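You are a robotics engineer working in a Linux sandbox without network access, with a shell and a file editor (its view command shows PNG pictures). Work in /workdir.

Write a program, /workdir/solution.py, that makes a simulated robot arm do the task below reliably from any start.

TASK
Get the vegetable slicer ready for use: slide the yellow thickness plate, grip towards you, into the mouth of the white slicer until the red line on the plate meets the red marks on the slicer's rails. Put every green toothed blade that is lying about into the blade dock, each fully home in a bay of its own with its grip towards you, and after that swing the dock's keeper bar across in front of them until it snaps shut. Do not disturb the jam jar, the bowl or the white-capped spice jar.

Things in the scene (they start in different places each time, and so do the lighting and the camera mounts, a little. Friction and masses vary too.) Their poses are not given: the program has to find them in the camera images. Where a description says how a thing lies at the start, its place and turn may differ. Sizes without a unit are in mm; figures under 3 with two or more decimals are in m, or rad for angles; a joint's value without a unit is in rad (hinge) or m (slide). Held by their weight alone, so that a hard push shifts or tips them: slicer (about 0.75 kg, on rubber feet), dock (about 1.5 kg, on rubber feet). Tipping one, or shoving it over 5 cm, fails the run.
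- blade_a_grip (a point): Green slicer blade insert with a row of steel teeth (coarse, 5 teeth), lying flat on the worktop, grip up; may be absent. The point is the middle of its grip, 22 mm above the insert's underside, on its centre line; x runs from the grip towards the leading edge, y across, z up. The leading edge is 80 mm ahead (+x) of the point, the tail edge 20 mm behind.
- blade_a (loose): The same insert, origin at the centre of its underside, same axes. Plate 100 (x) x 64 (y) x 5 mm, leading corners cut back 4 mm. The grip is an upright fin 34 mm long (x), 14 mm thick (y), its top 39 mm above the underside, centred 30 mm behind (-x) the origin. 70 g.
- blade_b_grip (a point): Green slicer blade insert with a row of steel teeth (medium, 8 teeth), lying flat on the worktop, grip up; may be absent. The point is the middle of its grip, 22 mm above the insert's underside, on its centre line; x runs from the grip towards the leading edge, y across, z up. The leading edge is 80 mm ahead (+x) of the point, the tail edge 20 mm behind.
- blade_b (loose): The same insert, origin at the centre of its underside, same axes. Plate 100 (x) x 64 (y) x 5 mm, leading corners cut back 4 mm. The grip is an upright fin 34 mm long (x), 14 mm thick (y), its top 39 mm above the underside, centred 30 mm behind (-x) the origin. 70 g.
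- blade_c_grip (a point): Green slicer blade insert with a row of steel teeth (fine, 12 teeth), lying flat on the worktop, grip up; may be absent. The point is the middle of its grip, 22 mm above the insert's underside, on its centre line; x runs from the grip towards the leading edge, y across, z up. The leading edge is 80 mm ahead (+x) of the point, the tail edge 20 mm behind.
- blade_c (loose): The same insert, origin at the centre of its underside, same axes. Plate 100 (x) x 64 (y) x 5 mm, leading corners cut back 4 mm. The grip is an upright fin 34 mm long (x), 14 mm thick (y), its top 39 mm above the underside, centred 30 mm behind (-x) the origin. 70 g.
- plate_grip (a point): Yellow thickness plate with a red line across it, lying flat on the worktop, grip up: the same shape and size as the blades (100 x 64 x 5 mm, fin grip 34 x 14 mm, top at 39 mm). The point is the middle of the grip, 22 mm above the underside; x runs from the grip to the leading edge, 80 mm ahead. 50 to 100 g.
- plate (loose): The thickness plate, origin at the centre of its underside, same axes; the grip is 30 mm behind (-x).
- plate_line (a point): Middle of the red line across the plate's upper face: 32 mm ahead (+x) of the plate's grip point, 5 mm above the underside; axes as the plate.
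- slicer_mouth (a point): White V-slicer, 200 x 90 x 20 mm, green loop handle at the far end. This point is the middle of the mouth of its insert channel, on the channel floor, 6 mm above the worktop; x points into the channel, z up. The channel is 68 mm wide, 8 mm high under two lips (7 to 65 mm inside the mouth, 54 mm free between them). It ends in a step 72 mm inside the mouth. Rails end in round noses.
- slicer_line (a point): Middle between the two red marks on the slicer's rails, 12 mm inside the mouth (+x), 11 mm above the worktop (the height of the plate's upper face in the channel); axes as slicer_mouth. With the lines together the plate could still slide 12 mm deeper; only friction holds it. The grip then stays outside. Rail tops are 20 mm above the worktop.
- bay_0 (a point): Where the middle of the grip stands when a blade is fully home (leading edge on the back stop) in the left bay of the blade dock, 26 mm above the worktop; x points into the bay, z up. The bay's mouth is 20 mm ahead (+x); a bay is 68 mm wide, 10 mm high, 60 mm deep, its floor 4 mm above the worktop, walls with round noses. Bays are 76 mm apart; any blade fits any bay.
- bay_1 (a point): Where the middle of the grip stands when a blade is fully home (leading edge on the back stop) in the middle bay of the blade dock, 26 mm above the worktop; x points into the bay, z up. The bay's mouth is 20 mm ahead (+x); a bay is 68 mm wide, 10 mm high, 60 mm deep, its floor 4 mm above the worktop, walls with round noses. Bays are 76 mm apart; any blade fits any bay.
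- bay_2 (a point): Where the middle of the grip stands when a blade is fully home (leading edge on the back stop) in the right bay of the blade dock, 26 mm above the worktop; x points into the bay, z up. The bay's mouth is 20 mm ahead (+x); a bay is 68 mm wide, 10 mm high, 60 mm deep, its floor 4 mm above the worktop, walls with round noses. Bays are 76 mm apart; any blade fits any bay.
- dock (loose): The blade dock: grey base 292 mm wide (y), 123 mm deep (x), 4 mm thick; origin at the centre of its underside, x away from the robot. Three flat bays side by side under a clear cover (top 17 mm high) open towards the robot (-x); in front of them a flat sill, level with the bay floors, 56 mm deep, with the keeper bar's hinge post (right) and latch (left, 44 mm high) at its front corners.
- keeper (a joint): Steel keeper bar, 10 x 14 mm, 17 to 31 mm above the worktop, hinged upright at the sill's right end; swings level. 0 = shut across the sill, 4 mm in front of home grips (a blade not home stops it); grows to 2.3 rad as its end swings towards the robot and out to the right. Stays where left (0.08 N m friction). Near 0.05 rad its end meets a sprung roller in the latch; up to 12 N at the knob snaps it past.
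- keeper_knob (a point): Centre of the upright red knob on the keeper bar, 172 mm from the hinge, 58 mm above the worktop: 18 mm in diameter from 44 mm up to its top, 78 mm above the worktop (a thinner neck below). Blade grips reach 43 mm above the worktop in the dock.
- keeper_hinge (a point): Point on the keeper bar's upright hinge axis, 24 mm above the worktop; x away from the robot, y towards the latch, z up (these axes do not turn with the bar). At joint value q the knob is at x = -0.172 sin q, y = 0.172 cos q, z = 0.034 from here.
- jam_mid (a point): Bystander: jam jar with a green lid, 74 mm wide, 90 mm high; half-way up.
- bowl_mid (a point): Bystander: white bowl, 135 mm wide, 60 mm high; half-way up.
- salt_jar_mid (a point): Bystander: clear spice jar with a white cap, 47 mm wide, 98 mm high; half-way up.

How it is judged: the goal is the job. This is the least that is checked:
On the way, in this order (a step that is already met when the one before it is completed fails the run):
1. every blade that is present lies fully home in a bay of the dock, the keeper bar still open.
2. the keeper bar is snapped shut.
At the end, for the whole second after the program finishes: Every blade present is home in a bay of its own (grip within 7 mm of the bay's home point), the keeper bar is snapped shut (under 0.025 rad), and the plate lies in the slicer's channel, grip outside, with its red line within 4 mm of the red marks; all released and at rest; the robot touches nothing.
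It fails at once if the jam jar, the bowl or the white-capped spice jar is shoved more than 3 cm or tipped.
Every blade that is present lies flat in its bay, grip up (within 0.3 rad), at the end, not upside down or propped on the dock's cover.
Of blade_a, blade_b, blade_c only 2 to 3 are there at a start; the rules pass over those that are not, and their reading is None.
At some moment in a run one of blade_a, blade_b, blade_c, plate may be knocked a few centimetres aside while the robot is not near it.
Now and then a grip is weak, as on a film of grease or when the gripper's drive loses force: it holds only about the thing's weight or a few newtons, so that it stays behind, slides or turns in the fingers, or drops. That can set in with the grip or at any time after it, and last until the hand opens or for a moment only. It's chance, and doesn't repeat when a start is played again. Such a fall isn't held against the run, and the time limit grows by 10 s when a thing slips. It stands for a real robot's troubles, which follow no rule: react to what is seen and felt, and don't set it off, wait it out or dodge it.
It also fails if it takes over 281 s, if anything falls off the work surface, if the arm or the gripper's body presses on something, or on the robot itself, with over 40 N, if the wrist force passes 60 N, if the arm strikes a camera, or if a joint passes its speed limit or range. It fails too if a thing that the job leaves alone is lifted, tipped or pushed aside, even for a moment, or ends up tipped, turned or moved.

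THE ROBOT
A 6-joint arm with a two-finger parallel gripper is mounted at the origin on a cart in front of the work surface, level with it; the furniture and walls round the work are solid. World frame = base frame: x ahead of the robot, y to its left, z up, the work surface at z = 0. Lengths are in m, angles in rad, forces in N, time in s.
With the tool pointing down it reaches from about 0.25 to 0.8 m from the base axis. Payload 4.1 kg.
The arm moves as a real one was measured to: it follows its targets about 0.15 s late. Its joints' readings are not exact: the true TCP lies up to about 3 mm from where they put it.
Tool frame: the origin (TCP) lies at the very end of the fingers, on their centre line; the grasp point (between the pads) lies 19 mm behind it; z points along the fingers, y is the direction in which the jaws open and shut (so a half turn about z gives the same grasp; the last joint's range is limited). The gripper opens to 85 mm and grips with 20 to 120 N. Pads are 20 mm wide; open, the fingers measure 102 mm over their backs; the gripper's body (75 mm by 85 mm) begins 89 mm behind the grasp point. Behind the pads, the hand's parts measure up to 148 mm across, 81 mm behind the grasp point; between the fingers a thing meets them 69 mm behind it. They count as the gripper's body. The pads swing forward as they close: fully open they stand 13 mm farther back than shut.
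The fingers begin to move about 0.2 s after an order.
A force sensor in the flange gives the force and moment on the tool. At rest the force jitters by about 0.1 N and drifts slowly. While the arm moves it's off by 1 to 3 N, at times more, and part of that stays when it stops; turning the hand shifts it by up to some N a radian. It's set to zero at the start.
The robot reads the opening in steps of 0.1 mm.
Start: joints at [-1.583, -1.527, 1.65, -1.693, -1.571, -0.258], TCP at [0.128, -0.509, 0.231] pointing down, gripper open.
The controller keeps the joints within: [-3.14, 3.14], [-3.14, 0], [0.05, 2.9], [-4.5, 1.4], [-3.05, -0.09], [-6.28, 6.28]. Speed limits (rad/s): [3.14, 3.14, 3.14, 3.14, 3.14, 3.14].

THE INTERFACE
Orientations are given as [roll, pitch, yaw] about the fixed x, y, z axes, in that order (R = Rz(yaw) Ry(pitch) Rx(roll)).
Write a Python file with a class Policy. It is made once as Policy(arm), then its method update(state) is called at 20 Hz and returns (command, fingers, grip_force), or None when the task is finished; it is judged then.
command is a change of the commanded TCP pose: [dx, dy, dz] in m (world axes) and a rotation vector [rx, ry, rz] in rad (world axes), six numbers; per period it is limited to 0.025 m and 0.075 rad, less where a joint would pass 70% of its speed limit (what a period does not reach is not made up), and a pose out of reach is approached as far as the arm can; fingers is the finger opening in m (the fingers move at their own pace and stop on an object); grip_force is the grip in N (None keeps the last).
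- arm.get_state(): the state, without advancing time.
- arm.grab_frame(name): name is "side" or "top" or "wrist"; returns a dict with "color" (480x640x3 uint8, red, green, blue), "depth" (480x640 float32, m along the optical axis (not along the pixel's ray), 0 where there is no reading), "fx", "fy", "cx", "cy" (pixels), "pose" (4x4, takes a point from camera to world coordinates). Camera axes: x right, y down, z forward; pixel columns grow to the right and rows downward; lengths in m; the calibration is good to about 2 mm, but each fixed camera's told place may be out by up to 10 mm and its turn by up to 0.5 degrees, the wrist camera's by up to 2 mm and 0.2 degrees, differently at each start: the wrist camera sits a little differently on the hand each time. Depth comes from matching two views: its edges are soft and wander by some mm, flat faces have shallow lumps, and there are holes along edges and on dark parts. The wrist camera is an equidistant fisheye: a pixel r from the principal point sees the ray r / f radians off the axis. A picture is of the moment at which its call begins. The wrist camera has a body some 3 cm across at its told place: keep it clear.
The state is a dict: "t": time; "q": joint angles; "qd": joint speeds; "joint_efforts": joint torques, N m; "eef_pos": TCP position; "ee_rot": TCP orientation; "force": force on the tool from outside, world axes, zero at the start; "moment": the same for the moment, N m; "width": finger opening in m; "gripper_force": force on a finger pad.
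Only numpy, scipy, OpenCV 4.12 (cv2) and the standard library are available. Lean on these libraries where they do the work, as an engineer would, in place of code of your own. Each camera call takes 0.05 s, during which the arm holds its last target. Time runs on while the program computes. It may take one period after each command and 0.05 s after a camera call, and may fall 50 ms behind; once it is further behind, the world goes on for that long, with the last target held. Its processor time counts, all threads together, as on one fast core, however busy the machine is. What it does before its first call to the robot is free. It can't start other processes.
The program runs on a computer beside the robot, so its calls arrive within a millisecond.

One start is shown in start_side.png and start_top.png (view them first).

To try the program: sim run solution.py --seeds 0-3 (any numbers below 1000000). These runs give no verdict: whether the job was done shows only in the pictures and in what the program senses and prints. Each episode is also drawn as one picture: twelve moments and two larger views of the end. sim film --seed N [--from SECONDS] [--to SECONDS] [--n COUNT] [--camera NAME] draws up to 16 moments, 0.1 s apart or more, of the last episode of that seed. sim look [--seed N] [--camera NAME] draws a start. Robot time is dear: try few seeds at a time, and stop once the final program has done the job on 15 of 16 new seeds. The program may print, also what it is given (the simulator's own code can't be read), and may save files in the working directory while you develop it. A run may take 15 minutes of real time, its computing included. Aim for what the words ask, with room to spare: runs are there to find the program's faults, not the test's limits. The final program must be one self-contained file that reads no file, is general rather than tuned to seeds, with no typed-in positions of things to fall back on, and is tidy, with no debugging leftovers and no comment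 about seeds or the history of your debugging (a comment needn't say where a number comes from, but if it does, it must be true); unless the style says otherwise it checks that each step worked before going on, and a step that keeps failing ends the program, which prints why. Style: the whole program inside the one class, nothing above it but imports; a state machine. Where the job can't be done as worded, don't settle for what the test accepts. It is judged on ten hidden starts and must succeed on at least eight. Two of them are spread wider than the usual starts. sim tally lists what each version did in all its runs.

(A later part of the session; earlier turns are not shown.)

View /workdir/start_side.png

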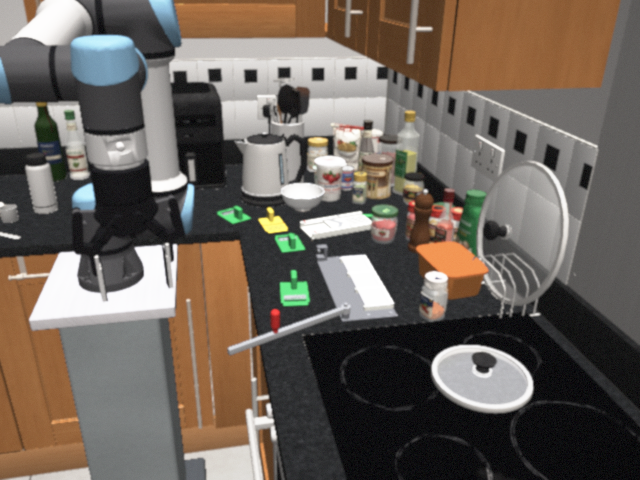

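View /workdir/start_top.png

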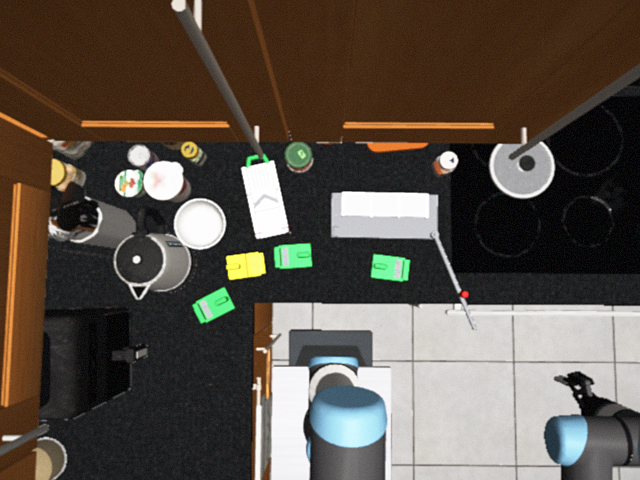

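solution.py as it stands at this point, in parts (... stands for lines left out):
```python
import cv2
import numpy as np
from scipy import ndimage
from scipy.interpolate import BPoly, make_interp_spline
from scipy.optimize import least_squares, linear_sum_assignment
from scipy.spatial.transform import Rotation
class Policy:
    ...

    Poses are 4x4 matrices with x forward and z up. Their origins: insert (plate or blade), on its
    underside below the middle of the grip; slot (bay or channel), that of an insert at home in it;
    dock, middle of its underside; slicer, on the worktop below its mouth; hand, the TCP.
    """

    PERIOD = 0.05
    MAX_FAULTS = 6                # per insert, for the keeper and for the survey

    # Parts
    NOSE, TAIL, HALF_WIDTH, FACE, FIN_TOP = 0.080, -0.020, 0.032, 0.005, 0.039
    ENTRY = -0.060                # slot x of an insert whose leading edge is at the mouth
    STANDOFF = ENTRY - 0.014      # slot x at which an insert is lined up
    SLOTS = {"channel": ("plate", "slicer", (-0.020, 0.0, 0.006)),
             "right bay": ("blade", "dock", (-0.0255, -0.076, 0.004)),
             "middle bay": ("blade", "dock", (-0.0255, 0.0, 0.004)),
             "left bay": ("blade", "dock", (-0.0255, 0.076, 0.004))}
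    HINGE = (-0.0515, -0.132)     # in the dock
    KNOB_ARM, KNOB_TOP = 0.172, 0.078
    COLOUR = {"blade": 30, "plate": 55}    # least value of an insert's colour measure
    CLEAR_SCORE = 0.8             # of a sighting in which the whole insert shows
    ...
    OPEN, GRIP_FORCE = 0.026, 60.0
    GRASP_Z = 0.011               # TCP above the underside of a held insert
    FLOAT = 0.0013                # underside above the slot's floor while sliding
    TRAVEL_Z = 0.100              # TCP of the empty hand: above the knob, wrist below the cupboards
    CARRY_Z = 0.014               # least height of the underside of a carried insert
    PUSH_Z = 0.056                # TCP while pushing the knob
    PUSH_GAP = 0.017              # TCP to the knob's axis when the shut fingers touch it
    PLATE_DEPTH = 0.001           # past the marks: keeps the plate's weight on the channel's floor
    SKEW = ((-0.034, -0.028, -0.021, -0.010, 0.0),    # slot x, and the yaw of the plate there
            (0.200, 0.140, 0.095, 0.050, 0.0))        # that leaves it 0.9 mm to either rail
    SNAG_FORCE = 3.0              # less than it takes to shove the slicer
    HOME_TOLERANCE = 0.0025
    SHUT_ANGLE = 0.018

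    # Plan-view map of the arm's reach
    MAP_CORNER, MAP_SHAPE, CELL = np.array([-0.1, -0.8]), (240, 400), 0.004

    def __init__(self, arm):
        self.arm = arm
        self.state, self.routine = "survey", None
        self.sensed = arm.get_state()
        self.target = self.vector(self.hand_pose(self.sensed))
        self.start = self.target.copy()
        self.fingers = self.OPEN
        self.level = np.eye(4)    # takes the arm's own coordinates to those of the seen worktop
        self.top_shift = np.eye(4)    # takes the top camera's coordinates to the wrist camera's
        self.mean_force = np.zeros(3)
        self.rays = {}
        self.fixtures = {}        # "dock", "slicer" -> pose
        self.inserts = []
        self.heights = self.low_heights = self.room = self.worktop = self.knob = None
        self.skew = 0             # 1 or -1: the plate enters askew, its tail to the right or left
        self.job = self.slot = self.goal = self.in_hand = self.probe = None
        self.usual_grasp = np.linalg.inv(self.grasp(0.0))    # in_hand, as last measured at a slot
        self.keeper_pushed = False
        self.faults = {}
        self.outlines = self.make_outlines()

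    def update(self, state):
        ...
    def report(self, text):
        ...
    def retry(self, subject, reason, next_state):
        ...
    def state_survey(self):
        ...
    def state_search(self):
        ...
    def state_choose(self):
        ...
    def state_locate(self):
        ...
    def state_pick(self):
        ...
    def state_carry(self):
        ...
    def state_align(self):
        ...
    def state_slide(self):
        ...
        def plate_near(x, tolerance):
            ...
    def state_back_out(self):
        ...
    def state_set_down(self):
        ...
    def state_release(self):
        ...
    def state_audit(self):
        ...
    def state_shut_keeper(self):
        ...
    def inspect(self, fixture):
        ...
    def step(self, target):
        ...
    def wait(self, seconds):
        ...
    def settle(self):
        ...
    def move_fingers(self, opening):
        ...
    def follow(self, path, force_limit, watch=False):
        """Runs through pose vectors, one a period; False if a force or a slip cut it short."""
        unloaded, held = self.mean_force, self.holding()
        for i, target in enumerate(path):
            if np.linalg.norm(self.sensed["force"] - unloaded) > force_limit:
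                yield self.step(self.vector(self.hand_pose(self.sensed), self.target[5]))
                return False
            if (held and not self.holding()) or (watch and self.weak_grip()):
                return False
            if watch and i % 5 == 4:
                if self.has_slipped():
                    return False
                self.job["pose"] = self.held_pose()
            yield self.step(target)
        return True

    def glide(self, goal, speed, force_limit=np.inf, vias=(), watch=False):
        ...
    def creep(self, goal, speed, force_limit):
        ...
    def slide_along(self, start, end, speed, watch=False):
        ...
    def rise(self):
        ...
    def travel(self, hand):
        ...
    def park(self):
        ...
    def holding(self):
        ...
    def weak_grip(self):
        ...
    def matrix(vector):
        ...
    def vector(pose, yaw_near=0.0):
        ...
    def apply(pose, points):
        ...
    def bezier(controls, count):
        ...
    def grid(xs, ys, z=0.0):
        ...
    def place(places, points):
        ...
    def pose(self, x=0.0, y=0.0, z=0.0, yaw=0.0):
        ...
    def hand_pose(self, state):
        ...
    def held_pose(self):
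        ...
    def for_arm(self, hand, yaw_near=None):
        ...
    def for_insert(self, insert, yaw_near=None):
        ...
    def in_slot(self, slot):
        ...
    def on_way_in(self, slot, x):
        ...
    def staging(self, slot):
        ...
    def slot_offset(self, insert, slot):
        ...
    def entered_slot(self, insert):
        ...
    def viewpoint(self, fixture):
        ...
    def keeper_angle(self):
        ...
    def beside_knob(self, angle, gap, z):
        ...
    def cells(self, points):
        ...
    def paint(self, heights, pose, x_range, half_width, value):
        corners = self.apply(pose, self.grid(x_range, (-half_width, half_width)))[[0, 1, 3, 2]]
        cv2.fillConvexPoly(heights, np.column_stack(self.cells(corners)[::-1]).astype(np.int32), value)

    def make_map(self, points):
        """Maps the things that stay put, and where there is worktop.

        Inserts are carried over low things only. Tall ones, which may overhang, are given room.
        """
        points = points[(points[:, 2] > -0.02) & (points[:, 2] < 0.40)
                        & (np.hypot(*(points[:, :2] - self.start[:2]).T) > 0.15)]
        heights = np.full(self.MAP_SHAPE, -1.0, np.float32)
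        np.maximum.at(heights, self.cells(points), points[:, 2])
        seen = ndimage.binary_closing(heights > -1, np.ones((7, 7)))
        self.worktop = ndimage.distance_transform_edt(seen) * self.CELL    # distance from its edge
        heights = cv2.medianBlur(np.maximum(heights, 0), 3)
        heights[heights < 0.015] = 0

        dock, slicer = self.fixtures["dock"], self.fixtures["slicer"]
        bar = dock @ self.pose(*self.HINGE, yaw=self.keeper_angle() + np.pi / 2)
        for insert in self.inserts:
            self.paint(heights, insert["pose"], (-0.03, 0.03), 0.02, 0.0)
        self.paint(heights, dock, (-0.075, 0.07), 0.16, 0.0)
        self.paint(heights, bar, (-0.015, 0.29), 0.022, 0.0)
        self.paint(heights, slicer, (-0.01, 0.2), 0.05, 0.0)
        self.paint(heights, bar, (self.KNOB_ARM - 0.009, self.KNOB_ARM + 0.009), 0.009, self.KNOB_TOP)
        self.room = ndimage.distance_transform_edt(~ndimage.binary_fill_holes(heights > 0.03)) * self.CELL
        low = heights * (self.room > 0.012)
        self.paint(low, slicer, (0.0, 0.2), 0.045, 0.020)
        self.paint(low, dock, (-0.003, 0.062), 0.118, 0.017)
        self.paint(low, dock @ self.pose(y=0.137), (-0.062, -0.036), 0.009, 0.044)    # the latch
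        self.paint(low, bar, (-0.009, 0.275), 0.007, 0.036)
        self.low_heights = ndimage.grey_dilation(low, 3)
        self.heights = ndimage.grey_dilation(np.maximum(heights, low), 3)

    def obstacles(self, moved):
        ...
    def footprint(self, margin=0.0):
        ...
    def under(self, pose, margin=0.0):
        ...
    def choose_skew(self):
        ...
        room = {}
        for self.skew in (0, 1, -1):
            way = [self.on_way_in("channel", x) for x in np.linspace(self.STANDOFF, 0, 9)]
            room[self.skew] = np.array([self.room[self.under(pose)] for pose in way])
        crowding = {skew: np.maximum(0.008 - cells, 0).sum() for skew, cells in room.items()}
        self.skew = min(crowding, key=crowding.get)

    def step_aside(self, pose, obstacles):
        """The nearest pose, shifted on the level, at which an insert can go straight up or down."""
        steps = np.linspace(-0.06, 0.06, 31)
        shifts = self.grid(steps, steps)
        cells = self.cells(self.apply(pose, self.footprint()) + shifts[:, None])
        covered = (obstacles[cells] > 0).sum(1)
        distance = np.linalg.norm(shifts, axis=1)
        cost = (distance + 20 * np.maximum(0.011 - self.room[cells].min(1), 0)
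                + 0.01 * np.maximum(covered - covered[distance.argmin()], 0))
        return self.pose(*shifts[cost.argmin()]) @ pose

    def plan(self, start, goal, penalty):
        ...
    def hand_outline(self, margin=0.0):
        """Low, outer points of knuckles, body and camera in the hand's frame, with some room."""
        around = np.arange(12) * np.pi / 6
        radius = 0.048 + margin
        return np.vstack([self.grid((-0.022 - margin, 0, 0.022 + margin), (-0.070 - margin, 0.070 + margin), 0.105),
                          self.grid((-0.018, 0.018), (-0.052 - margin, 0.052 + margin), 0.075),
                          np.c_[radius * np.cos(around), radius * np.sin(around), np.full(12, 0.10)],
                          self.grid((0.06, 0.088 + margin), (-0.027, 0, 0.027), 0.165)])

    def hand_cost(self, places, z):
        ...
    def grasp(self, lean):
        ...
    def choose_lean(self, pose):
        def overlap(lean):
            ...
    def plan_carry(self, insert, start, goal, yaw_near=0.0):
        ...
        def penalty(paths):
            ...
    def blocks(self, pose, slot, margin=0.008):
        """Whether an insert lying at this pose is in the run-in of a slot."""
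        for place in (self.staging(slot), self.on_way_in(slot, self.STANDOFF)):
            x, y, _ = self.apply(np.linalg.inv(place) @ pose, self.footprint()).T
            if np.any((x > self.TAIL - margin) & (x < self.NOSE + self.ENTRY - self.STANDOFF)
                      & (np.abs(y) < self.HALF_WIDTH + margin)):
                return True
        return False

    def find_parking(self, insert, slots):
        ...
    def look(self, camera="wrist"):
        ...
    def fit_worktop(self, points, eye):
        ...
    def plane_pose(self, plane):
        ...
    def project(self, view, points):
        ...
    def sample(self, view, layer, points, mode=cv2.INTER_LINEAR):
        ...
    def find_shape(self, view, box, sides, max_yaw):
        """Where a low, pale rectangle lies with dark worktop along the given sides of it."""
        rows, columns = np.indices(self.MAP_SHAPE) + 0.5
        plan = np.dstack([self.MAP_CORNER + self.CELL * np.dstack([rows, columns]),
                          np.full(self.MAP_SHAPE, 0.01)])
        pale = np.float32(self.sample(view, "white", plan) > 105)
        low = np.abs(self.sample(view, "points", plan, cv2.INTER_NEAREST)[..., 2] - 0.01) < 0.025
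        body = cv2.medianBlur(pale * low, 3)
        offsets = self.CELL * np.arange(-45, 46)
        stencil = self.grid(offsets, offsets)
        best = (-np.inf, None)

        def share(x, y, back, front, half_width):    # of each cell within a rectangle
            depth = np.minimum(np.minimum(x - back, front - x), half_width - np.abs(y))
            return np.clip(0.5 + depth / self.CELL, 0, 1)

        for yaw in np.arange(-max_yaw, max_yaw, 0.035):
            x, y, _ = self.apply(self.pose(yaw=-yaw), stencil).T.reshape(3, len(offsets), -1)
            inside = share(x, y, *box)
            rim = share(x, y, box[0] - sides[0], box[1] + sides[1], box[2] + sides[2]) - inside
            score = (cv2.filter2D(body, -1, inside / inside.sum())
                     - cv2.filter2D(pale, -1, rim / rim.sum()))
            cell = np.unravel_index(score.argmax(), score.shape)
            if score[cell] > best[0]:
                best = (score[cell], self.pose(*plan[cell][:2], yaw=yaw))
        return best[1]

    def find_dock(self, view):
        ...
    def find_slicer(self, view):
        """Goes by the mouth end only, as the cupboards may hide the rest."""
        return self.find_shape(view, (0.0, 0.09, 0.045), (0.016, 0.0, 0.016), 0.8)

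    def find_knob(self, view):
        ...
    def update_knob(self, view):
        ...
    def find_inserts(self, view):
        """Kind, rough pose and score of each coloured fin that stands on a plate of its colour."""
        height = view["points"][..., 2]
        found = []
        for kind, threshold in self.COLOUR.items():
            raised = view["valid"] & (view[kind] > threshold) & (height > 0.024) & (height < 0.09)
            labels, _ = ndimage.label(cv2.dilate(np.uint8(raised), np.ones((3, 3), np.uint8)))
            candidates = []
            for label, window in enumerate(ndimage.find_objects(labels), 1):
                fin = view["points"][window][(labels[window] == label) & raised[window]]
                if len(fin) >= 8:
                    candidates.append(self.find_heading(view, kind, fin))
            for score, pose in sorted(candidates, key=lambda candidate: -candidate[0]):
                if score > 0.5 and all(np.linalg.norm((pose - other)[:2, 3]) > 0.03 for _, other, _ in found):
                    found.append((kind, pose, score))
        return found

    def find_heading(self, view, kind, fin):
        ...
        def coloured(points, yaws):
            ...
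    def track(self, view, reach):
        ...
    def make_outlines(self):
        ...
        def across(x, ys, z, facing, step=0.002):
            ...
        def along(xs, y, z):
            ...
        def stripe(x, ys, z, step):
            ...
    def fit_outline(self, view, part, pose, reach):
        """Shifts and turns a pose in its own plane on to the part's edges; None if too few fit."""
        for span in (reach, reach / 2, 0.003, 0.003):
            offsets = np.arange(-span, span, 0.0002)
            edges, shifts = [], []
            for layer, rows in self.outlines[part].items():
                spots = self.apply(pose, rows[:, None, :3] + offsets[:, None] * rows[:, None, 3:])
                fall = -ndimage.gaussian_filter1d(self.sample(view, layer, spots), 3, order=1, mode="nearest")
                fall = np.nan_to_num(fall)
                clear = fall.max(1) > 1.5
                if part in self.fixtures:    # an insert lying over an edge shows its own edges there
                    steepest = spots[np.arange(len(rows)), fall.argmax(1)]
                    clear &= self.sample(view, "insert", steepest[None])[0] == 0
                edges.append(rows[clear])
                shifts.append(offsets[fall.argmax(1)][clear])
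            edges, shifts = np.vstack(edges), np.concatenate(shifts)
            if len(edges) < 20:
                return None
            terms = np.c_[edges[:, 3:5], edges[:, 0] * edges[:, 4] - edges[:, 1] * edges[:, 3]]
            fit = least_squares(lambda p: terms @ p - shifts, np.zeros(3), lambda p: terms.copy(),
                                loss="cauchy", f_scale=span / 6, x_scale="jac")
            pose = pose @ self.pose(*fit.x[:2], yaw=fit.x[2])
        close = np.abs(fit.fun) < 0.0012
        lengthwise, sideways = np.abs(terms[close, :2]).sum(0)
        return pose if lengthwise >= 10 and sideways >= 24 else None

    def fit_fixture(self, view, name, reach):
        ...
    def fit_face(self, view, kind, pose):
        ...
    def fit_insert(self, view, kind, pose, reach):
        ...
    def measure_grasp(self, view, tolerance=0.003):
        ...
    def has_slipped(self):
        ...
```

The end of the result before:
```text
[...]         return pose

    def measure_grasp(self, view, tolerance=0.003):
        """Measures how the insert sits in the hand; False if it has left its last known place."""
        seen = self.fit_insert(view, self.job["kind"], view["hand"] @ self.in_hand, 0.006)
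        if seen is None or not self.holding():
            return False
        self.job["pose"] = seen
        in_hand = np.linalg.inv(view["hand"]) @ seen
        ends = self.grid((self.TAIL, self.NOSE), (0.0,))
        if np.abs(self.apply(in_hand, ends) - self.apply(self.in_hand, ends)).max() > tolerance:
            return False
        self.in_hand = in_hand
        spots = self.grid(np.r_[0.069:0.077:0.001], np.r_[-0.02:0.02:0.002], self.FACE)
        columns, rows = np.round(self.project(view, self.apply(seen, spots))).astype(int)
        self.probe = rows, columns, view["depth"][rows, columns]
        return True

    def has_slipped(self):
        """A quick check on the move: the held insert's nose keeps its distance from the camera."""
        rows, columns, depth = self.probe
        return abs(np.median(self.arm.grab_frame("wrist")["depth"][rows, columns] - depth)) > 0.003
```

```bash
cd /workdir; python3 - <<'E'
s=open('solution.py').read()
def rep(a,b):
    global s
    assert s.count(a)>=1,a
    s=s.replace(a,b)
def cut(a,b,new):
    global s
    i=s.index(a);j=s.index(b,i);s=s[:i]+new+s[j:]
rep('''        self.paint(heights, bar, (self.KNOB_ARM - 0.009''','''        self.paint(heights, bar, (0.03, 0.275), 0.005, 0.031)
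        self.paint(heights, bar, (self.KNOB_ARM - 0.009''')
rep("Inserts are carried over low things only. Tall ones, which may overhang, are given room.","Inserts are carried over low things only. Tall ones and the bar may overhang and get room.")
cut("        room = {}\n","    def step_aside",'''        crowding = {}
        for skew in (0, 1, -1):
            self.skew = skew
            way = [self.on_way_in("channel", x) for x in np.linspace(self.STANDOFF, 0, 9)]
            crowding[skew] = sum(np.maximum(0.008 - self.room[self.under(pose)], 0).sum() for pose in way)
        self.skew = min(crowding, key=crowding.get)

''')
rep("# less than it takes to shove the slicer","# ends a slide: the slicer weighs only about 7 N")
rep("# that leaves it 0.9 mm to either rail","# that still leaves it play between the rails")
rep("# per insert, for the keeper and for the survey","# for each insert, for the keeper and for the scene")
rep('''        pale = np.float32(self.sample(view, "white", plan) > 105)
        low = np.abs(self.sample(view, "points", plan, cv2.INTER_NEAREST)[..., 2] - 0.01) < 0.025
''','''        white = self.sample(view, "white", plan)
        low = np.abs(self.sample(view, "points", plan, cv2.INTER_NEAREST)[..., 2] - 0.01) < 0.025
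        pale = np.float32(white > np.nanmedian(white[low]) + 55)
''')
rep("(0.0, 0.09, 0.045), (0.016, 0.0, 0.016)","(0.0, 0.08, 0.045), (0.016, 0.0, 0.016)")
rep('''        radius = 0.048 + margin
        return np.vstack([self.grid((-0.022 - margin, 0, 0.022 + margin), (-0.070 - margin, 0.070 + margin), 0.105),
''','''        radius, length, width = 0.048 + margin, 0.022 + margin, 0.070 + margin
        return np.vstack([self.grid((-length, 0, length), (-width, width), 0.105),
''')
rep('''                if score > 0.5 and all(np.linalg.norm((pose - other)[:2, 3]) > 0.03 for _, other, _ in found):
''','''                apart = all(np.linalg.norm((pose - other)[:2, 3]) > 0.03 for _, other, _ in found)
                if score > 0.5 and apart:
''')
rep('''                fall = -ndimage.gaussian_filter1d(self.sample(view, layer, spots), 3, order=1, mode="nearest")
                fall = np.nan_to_num(fall)
''','''                profiles = self.sample(view, layer, spots)
                fall = np.nan_to_num(-ndimage.gaussian_filter1d(profiles, 3, order=1, mode="nearest"))
''')
rep('''        return True
    def glide''','''        return True

    def glide''') if '''        return True
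    def glide''' in s else None
rep('''        self.job = self.slot = self.goal = self.in_hand = self.probe = None
''','''        self.job = self.slot = None   # the insert being moved, and its slot if it is going to one
        self.goal = None          # where it is put down otherwise
        self.in_hand = None       # its pose in the hand
        self.probe = None         # wrist camera pixels on its nose, and their depths
''')
open('solution.py','w').write(s)
E
python3 t4.py | cut -c1-150; cat > inject.py <<'E'

Dev = Policy
class Policy(Dev):
    drops=0; until=0; since=None; hid=False
    def plan_carry(s,i,a,g,y=0.0):
        r=Dev.plan_carry(s,i,a,g,y)
        if s.state=='carry': s.since=(s.sensed['t'],r[2],np.linalg.norm((a-g)[:2,3]),a[:2,3].copy())
        return r
    def update(s,st):
        r=Dev.update(s,st)
        if r and s.state=='carry' and s.since and s.since[2]>0.2 and s.drops<3 and np.linalg.norm(st['eef_pos'][:2]-s.since[3])>0.5*s.since[2]:
            s.drops+=1; s.until=st['t']+0.6; print('DROP from',s.since[1],'at',st['t']); s.since=None
        if r and st['t']<s.until: r=(r[0],0.03,r[2])
        return r
E
cat solution.py devtail.py inject.py > dev2.py; sim run dev2.py --seeds 10;  sim run dev2.py --seeds 3
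```

```text
0 [0.602 0.214 0.075] 0 0.6 b>left h14 r134 e98 | p>chan h14 r46 e92 | b>righ h14 r28 e84 | b>midd h14 r57 e48 audit
1 [0.51  0.202 0.18 ] 0 0.5 p>chan h14 r56 e88 | b>righ h14 r28 e100 | b>midd h14 r26 e51 audit
2 [0.582 0.23  0.145] 0 0.6 b>righ h14 r32 e76 | b>midd h53 r80 e97 | p>chan h14 r24 e96 | b>left h14 r43 e49 audit
3 [0.558 0.218 0.285] 0 0.7 b>righ h14 r28 e88 | b>midd h14 r34 e48 | b>left h14 r23 e68 | p>chan h14 r40 e144 audit
4 [0.598 0.206 0.075] 0 0.7 b>left h14 r109 e88 | p>chan h14 r12 e76 | b>righ h14 r24 e80 | b>midd h14 r34 e51 audit
5 [0.606 0.214 0.285] 0 0.7 b>righ h14 r32 e65 | p>chan h14 r56 e108 | b>midd h14 r80 e64 | b>left h14 r30 e51 audit
6 [0.606 0.198 0.145] 0 0.7 b>righ h14 r32 e120 | b>midd h14 r43 e52 | b>left h14 r14 e76 | p>chan h14 r66 e180 audit
7 [0.566 0.186 0.215] 0 0.7 p>chan h14 r64 e76 | b>righ h14 r32 e124 | b>midd h14 r106 e124 | b>left h14 r36 e52 audit
8 [0.582 0.19  0.215] 0 0.6 p>chan h14 r38 e148 | b>righ h14 r24 e84 | b>midd h14 r100 e76 | b>left h14 r45 e51 audit
9 [0.542 0.174 0.32 ] 0 0.4 b>righ h14 r20 e92 | b>midd h17 r87 e48 | p>chan h14 r95 e112 audit
10 [0.562 0.23  0.11 ] 0 0.6 p>chan h14 r32 e132 | b>righ h14 r32 e86 | b>midd h14 r108 e108 | b>left h14 r48 e52 audit
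11 [0.598 0.182 0.285] 0 0.7 b>PARK h14 r100 e120 | p>chan h53 r44 e104 | b>righ h14 r24 e108 | b>midd h14 r43 e56 audit
12 [0.578 0.23  0.11 ] 0 0.6 b>righ h14 r32 e82 | b>midd h14 r108 e100 | b>left h14 r66 e76 | p>chan h14 r29 e89 audit
13 [0.614 0.27  0.075] 1 0.6 p>chan h14 r11 e93 | b>left h14 r110 e120 | b>righ h14 r11 e120* | b>midd h14 r36 e48 audit
14 [0.55  0.182 0.25 ] 0 0.6 b>righ h14 r28 e86 | b>midd h14 r104 e117 | b>left h14 r62 e97 | p>chan h14 r64 e68 audit
15 [0.582 0.234 0.145] 0 0.5 b>righ h14 r28 e128 | b>midd h14 r104 e140 | p>chan h14 r24 e70 LEAN0.35 [-0.02  0.  ] audit
16 [0.53  0.162 0.285] 0 0.5 b>left h14 r106 e104 | p>chan h14 r12 e84 | b>righ h14 r24 e52 audit
17 [0.538 0.214 0.25 ] 0 0.6 p>chan h14 r45 e120 | b>righ h14 r24 e68 | b>midd h14 r100 e112 | b>left h14 r26 e56 audit
18 [0.594 0.214 0.25 ] 0 0.4 p>chan h14 r48 e68 | b>righ h14 r32 e68 | b>midd h14 r106 e60 audit
19 [0.554 0.222 0.215] 0 0.6 b>left h14 r158 e112 | p>PARK h14 r29 e52 | b>righ h17 r28 e80 | p>chan h14 r48 e52 | b>midd h14 r56 e67 audit
20 [0.542 0.15  0.355] 0 0.4 b>left h14 r56 e72 | p>chan h14 r33 e64 | b>righ h14 r28 e52 audit
21 [0.602 0.194 0.11 ] 0 0.6 b>righ h14 r32 e92 | b>midd h14 r108 e156 | b>left h14 r50 e120 | p>chan h14 r57 e74 audit
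22 [0.558 0.202 0.285] 0 0.6 b>left h14 r128 e60 | b>PARK h14 r57 e64 | p>chan h14 r56 e52 | b>righ h14 r24 e60 | b>midd h14 r29 e51 audit
23 [0.61  0.242 0.18 ] 1 0.4 p>chan h14 r16 e136 | b>righ h14 r23 e108 | b>midd h14 r25 e68 audit
24 [0.594 0.27  0.145] 1 0.4 b>righ h14 r32 e121 | p>chan h14 r9 e72 | b>midd h14 r52 e52 audit
25 [0.538 0.206 0.11 ] 0 0.4 p>chan h14 r20 e128 | b>righ h14 r28 e112 | b>midd h14 r43 e51 audit
26 [0.538 0.19  0.285] 0 0.4 b>left h14 r66 e80 | p>chan h14 r18 e64 | b>righ h14 r24 e51 audit
27 [0.594 0.222 0.145] 0 0.6 p>chan h14 r20 e130 | b>righ h14 r28 e100 | b>midd h14 r102 e104 | b>left h14 r38 e52 audit
seed 10: ran (155.37 s, 6.12 s of it while the program computed)
  peaks (forces smoothed over 0.04 s; joint_speed as a share of its limit): {'wrist_N': 13.8, 'joint_speed': 0.4}
  printed:
       5.3 s  survey: found blade 1, blade 2, plate 3
       5.4 s  choose: blade 1 -> out of the way
      11.7 s  carry: blade 1: slipped or snagged on the way
      13.8 s  choose: blade 1 -> out of the way
      23.1 s  choose: plate 3 -> channel
      32.1 s  carry: plate 3: slipped or snagged on the way
      36.2 s  choose: blade 1 -> out of the way
      49.4 s  choose: plate 3 -> channel
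    DROP from 0.053 at 61.325
      61.6 s  carry: plate 3: slipped or snagged on the way
      63.6 s  choose: plate 3 -> channel
      79.9 s  release: plate 3 is home in the channel (+1.2 mm)
      80.0 s  choose: blade 1 -> right bay
    DROP from 0.014 at 88.3333
      88.6 s  carry: blade 1: slipped or snagged on the way
      90.7 s  choose: blade 1 -> right bay
     107.4 s  release: blade 1 is home in the right bay (-0.8 mm)
     107.5 s  choose: blade 2 -> middle bay
    DROP from 0.014 at 116.2333
     116.5 s  carry: blade 2: slipped or snagged on the way
     118.5 s  choose: blade 2 -> middle bay
     135.0 s  release: blade 2 is home in the middle bay (-0.7 mm)
     135.8 s  audit: blades home, keeper at 1.850 rad
     152.0 s  audit: blades home, keeper at -0.005 rad
     153.8 s  audit: plate on its marks, blades home, keeper shut
    saved 14000_3924
seed 10 drawn, picture: /workdir/pics/film_44_10.png
1 run
seed 3: ran (153.97 s, 4.53 s of it while the program computed)
  peaks (forces smoothed over 0.04 s; joint_speed as a share of its limit): {'wrist_N': 10.71, 'joint_speed': 0.53}
  printed:
       5.5 s  survey: found blade 1, blade 2, blade 3, plate 4
       5.6 s  choose: blade 3 -> right bay
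      24.8 s  release: blade 3 is home in the right bay (-0.6 mm)
      24.9 s  choose: blade 2 -> middle bay
    DROP from 0.053 at 34.0167
      34.3 s  carry: blade 2: slipped or snagged on the way
      36.3 s  choose: blade 2 -> middle bay
      51.8 s  release: blade 2 is home in the middle bay (-1.0 mm)
      51.9 s  choose: plate 4 -> channel
      58.1 s  carry: plate 4: slipped or snagged on the way
      60.5 s  choose: plate 4 -> channel
      64.8 s  carry: plate 4: slipped or snagged on the way
      66.9 s  choose: plate 4 -> channel
      71.4 s  carry: plate 4: slipped or snagged on the way
      73.9 s  choose: plate 4 -> channel
      78.2 s  carry: plate 4: slipped or snagged on the way
      80.4 s  choose: plate 4 -> channel
    DROP from 0.014 at 86.8083
      87.1 s  carry: plate 4: slipped or snagged on the way
      89.3 s  choose: plate 4 -> channel
     105.0 s  release: plate 4 is home in the channel (+1.3 mm)
     105.1 s  choose: blade 1 -> left bay
    DROP from 0.014 at 114.3917
     114.7 s  carry: blade 1: slipped or snagged on the way
     116.8 s  choose: blade 1 -> left bay
     121.1 s  carry: blade 1: slipped or snagged on the way
     123.1 s  choose: blade 1 -> left bay
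     127.3 s  carry: blade 1: slipped or snagged on the way
     129.4 s  choose: blade 1 -> left bay
     133.5 s  carry: blade 1: slipped or snagged on the way
     135.6 s  choose: blade 1 -> left bay
     139.8 s  carry: blade 1: slipped or snagged on the way
     141.8 s  choose: blade 1 -> left bay
     146.1 s  carry: blade 1: slipped or snagged on the way
     148.1 s  choose: blade 1 -> left bay
     152.4 s  carry: giving up, blade 1: slipped or snagged on the way
    saved 13952_4047
seed 3 drawn, picture: /workdir/pics/film_45_3.png
1 run
```

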